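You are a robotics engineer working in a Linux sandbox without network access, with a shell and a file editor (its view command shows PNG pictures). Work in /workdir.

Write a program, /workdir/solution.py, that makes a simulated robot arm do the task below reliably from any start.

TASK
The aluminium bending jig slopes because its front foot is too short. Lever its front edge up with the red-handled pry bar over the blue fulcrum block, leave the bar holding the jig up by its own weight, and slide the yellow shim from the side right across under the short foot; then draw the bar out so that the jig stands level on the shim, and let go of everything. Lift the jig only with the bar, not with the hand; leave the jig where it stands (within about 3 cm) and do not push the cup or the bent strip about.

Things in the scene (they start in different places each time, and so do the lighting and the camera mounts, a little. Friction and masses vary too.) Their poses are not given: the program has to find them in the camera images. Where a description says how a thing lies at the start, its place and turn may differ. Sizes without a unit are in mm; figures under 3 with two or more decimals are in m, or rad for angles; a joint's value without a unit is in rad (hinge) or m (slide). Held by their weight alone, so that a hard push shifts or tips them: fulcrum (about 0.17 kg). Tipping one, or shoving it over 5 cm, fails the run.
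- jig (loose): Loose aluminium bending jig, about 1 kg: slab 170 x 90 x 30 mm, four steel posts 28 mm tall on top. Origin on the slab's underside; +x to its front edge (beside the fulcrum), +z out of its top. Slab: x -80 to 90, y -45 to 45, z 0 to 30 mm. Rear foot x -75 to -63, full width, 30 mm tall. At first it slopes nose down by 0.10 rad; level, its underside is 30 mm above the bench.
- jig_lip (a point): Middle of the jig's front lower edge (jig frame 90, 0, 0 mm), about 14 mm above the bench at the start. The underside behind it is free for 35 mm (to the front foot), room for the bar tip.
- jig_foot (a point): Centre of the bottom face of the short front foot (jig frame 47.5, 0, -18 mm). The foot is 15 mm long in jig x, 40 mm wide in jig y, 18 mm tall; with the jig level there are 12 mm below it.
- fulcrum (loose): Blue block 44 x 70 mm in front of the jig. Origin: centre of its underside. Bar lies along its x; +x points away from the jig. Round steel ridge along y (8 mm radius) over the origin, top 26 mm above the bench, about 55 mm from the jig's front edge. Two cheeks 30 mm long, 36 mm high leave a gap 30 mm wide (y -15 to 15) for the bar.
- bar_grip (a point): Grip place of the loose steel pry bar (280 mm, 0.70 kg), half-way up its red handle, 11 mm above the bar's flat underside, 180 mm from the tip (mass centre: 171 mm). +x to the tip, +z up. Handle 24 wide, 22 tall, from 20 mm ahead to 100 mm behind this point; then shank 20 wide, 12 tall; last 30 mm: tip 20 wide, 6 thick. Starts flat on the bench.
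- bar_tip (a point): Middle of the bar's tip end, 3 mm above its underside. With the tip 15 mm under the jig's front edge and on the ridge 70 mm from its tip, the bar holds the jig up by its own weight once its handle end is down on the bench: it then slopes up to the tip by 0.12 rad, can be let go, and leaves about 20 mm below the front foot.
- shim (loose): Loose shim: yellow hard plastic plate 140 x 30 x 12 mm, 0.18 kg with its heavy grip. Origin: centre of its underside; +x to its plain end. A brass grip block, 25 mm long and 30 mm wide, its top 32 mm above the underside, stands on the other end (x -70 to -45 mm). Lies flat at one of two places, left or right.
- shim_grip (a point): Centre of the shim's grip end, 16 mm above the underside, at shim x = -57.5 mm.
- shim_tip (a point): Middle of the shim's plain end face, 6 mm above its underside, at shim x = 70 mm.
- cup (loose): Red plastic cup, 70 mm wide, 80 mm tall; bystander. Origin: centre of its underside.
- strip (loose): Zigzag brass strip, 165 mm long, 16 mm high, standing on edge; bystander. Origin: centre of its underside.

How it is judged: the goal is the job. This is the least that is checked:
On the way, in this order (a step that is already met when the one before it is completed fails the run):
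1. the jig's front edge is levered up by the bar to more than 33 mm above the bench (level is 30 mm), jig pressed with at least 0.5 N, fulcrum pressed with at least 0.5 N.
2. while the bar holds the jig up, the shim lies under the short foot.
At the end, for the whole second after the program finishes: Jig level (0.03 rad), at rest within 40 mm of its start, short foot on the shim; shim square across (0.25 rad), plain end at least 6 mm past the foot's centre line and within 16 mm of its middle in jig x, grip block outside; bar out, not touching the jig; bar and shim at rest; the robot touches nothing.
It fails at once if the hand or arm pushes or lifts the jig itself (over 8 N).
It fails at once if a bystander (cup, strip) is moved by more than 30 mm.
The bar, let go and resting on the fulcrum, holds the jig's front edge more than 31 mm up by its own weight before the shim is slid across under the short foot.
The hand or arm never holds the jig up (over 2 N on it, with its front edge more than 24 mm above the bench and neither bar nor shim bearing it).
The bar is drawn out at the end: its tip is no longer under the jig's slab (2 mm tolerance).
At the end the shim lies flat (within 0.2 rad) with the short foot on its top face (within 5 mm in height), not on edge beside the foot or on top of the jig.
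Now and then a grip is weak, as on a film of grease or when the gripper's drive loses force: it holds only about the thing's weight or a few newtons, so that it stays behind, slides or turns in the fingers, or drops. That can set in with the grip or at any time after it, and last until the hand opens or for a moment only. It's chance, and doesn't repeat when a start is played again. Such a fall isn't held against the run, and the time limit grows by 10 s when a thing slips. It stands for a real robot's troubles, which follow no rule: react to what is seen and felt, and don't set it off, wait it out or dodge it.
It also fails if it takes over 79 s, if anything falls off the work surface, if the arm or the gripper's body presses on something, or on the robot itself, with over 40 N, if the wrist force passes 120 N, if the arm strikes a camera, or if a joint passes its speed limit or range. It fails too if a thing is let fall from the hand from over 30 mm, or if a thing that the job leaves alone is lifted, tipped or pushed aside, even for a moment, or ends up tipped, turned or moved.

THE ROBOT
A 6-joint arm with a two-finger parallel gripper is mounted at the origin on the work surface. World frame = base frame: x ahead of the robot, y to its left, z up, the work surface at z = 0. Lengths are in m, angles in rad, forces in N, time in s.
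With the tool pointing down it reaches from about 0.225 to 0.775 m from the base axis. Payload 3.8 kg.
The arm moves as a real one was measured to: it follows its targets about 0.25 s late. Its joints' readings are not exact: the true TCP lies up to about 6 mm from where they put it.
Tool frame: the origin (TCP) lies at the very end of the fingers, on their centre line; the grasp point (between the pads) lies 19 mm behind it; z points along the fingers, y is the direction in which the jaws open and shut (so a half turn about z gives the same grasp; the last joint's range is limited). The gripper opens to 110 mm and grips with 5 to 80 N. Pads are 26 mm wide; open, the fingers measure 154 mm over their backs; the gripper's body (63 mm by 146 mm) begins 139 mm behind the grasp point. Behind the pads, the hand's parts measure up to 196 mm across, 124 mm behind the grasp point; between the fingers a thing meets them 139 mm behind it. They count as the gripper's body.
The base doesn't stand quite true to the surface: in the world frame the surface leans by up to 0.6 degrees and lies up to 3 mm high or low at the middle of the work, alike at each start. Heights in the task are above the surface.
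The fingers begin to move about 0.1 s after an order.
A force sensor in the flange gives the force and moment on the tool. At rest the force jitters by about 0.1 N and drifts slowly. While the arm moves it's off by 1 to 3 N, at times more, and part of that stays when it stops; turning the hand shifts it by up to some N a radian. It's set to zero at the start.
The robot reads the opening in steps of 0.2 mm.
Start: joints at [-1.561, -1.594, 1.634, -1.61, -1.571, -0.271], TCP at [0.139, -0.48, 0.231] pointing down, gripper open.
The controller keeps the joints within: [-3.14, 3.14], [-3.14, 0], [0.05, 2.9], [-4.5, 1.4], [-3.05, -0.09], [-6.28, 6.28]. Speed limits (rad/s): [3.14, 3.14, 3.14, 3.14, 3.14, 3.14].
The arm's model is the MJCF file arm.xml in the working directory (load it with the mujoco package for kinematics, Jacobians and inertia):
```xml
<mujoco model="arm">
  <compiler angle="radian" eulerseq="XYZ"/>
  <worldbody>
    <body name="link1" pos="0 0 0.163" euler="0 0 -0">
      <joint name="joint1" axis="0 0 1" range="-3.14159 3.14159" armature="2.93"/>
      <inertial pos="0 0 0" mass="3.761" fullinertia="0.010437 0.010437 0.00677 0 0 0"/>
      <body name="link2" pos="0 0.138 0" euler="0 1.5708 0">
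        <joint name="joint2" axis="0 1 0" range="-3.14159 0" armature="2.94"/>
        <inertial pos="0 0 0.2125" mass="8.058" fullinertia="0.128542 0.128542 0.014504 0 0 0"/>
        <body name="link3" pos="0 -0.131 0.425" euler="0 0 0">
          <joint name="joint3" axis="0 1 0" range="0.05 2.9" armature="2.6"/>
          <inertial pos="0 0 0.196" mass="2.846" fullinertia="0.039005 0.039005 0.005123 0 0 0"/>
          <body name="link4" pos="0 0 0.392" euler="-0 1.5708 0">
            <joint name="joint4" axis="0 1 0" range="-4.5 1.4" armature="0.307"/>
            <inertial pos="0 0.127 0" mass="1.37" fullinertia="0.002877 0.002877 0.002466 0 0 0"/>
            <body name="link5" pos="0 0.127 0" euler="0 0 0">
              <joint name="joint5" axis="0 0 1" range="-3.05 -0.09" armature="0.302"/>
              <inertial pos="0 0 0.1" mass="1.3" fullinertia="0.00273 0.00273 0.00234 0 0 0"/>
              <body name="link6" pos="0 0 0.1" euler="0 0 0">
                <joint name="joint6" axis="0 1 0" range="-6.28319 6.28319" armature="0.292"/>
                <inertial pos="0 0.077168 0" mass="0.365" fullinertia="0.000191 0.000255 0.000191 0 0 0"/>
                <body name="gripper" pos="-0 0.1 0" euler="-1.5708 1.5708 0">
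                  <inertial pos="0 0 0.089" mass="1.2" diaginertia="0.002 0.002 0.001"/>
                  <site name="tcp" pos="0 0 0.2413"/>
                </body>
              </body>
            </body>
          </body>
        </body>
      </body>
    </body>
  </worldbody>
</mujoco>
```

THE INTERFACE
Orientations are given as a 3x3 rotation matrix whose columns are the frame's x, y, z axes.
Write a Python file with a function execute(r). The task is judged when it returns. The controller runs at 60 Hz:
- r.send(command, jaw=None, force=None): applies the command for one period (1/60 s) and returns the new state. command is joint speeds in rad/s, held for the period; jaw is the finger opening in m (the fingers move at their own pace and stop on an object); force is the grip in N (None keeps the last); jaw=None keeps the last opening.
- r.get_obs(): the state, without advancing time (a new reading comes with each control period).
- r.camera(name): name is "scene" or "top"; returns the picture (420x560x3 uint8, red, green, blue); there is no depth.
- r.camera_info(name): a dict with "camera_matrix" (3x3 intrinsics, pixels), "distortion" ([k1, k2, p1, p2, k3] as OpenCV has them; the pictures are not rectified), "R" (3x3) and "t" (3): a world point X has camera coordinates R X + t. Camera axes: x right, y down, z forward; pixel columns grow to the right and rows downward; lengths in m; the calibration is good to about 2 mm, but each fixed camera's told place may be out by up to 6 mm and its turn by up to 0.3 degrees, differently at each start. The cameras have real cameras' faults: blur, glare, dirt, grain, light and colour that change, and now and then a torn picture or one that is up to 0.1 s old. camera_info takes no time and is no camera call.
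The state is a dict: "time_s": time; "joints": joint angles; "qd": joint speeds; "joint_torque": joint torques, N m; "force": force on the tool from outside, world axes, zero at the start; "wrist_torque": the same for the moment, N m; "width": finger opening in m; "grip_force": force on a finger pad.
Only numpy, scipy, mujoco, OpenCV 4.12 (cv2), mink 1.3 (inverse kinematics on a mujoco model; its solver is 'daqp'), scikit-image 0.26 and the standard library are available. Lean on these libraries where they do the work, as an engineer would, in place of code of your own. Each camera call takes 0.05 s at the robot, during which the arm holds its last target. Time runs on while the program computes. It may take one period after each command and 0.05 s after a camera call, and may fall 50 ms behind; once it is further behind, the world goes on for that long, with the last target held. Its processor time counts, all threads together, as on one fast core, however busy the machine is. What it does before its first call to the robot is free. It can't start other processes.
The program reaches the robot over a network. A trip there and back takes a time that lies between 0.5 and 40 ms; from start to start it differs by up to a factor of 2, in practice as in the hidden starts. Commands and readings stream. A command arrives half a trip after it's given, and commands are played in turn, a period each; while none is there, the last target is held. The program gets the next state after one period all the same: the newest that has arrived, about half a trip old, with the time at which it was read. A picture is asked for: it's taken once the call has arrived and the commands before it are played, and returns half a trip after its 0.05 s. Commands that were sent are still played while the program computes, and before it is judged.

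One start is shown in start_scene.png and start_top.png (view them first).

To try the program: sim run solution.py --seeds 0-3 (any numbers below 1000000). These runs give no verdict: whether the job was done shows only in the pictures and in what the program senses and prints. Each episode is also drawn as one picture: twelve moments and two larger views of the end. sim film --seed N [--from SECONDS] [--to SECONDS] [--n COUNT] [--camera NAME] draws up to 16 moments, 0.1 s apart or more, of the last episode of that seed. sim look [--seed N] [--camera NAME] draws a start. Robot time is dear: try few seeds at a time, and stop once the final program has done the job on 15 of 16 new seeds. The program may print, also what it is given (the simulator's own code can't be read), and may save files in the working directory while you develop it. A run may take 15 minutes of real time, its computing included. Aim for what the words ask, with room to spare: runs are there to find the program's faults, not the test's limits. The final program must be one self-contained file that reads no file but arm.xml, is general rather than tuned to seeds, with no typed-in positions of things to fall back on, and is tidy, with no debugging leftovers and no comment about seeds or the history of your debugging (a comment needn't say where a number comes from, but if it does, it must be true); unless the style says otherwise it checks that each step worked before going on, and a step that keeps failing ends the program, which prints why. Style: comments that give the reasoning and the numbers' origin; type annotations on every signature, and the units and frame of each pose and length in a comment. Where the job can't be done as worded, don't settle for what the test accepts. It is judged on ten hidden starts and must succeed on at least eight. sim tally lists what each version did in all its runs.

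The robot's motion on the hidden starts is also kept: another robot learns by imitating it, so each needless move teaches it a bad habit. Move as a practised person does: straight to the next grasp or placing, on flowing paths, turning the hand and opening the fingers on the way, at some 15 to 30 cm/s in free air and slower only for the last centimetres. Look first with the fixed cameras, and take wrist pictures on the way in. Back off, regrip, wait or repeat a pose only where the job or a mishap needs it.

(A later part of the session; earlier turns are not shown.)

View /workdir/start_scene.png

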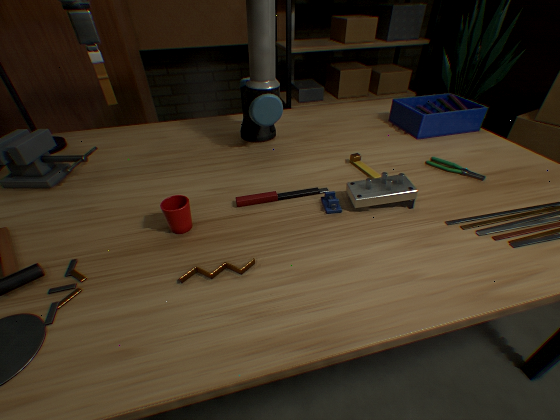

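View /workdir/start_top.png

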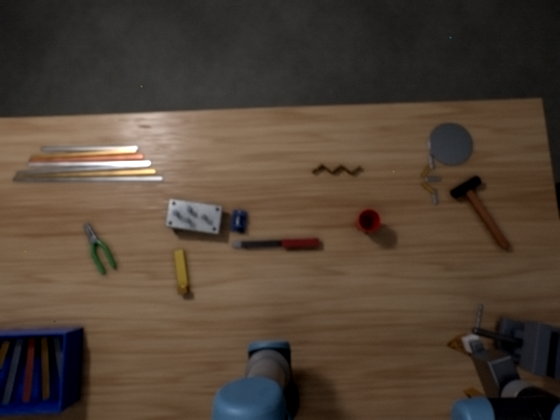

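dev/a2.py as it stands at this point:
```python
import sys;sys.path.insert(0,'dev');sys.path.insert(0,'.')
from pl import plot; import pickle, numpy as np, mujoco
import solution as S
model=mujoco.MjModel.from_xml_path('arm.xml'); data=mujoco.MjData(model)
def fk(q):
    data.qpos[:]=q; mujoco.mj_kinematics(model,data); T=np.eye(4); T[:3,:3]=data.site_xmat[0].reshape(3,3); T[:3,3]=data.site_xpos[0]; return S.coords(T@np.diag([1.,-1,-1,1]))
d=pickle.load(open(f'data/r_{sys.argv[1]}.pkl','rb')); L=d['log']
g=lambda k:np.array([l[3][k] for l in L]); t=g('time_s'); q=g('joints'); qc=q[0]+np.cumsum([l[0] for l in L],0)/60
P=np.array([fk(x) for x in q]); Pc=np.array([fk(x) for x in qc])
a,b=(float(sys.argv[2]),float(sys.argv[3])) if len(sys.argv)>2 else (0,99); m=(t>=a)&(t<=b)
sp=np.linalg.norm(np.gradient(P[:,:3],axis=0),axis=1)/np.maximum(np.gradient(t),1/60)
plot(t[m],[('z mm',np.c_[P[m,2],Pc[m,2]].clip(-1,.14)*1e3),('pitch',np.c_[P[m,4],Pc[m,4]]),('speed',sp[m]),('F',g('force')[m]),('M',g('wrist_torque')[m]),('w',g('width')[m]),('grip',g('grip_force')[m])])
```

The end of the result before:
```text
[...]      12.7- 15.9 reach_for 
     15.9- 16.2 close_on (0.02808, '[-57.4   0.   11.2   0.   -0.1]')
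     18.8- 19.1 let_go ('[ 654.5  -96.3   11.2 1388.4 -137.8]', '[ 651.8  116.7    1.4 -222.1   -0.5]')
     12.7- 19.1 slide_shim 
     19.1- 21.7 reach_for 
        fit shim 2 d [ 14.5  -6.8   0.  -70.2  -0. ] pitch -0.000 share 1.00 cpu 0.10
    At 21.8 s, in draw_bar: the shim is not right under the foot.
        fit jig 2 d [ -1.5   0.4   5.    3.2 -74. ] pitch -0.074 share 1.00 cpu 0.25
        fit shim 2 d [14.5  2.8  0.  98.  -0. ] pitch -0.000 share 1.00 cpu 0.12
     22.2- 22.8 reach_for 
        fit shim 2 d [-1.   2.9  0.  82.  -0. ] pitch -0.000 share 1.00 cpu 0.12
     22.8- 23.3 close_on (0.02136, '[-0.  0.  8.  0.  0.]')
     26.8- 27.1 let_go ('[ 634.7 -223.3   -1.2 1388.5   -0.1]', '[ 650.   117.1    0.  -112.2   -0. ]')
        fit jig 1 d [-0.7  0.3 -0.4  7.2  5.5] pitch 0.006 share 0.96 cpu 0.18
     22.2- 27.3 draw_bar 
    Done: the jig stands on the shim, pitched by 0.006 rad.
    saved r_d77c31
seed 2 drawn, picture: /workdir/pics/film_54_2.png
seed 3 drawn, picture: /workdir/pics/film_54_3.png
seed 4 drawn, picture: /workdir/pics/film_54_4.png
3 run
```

View /workdir/pics/film_54_3.png

```bash
cd /workdir; python dev/rp.py d77c31 21 28; cp pics/z.png pics/z1.png; python dev/rp.py bf264b 21 28; python dev/a2.py bf264b 18 27
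```

View /workdir/pics/z1.png

View /workdir/pics/z.png

View /workdir/pics/p.png

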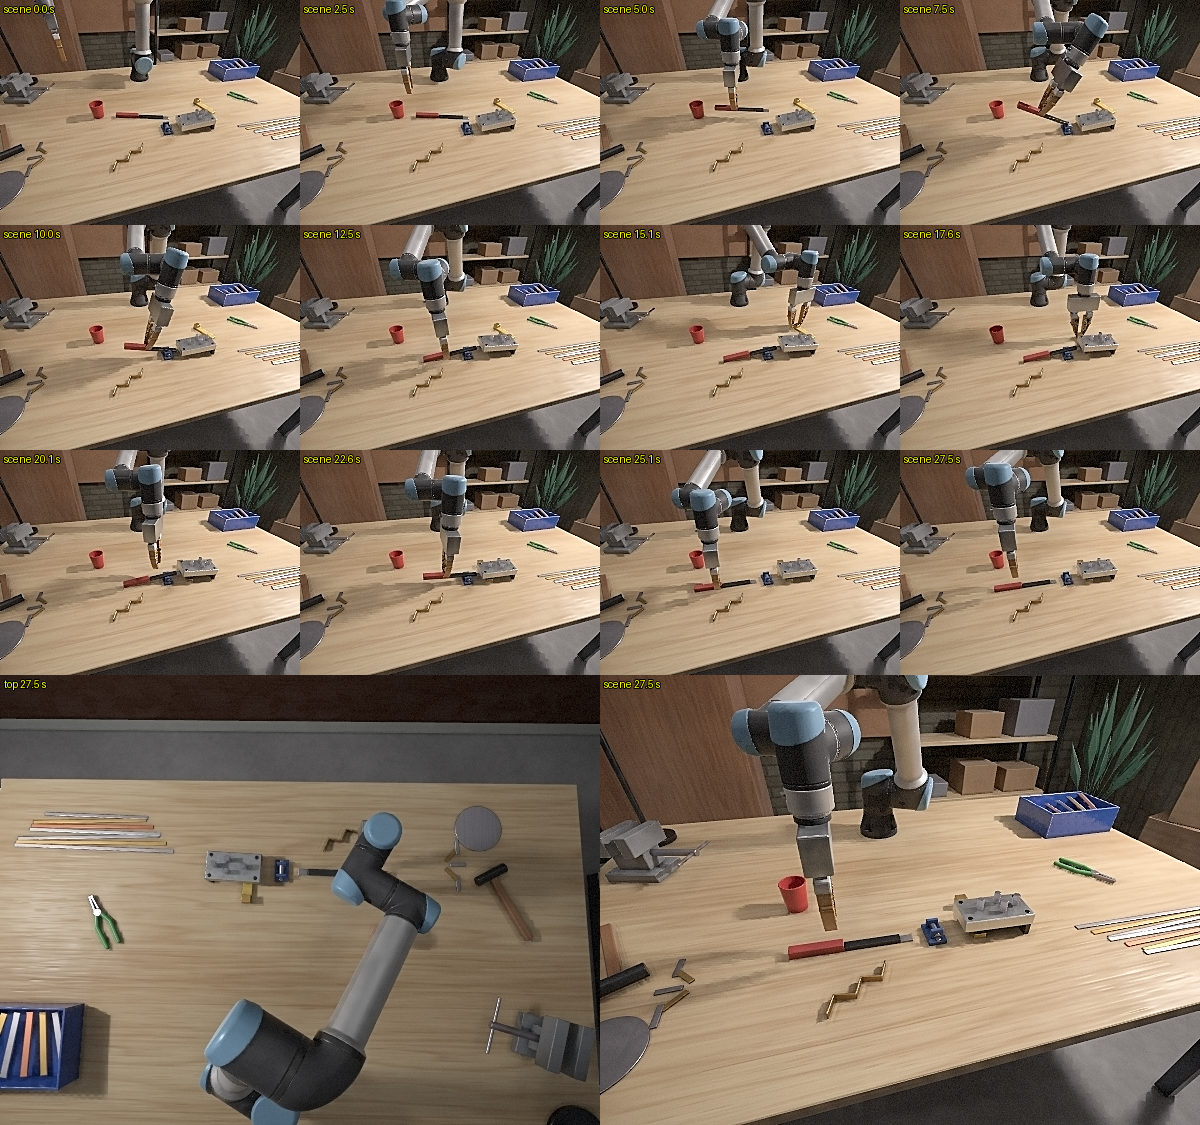

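```text
21.8 shim [ 14.5  -6.8   0.  -70.2  -0. ] 1.0
22.3 jig [ -1.5   0.4   5.    3.2 -74. ] 1.0
22.3 shim [14.5  2.8  0.  98.  -0. ] 1.0
22.9 shim [-1.   2.9  0.  82.  -0. ] 1.0
27.2 jig [-0.7  0.3 -0.4  7.2  5.5] 0.96
21.2 shim [ 3.6 -1.2  0.  53.8 -0. ] 1.0
25.1 jig [  4.1   5.8   2.4  61.6 -34.9] 0.92
```

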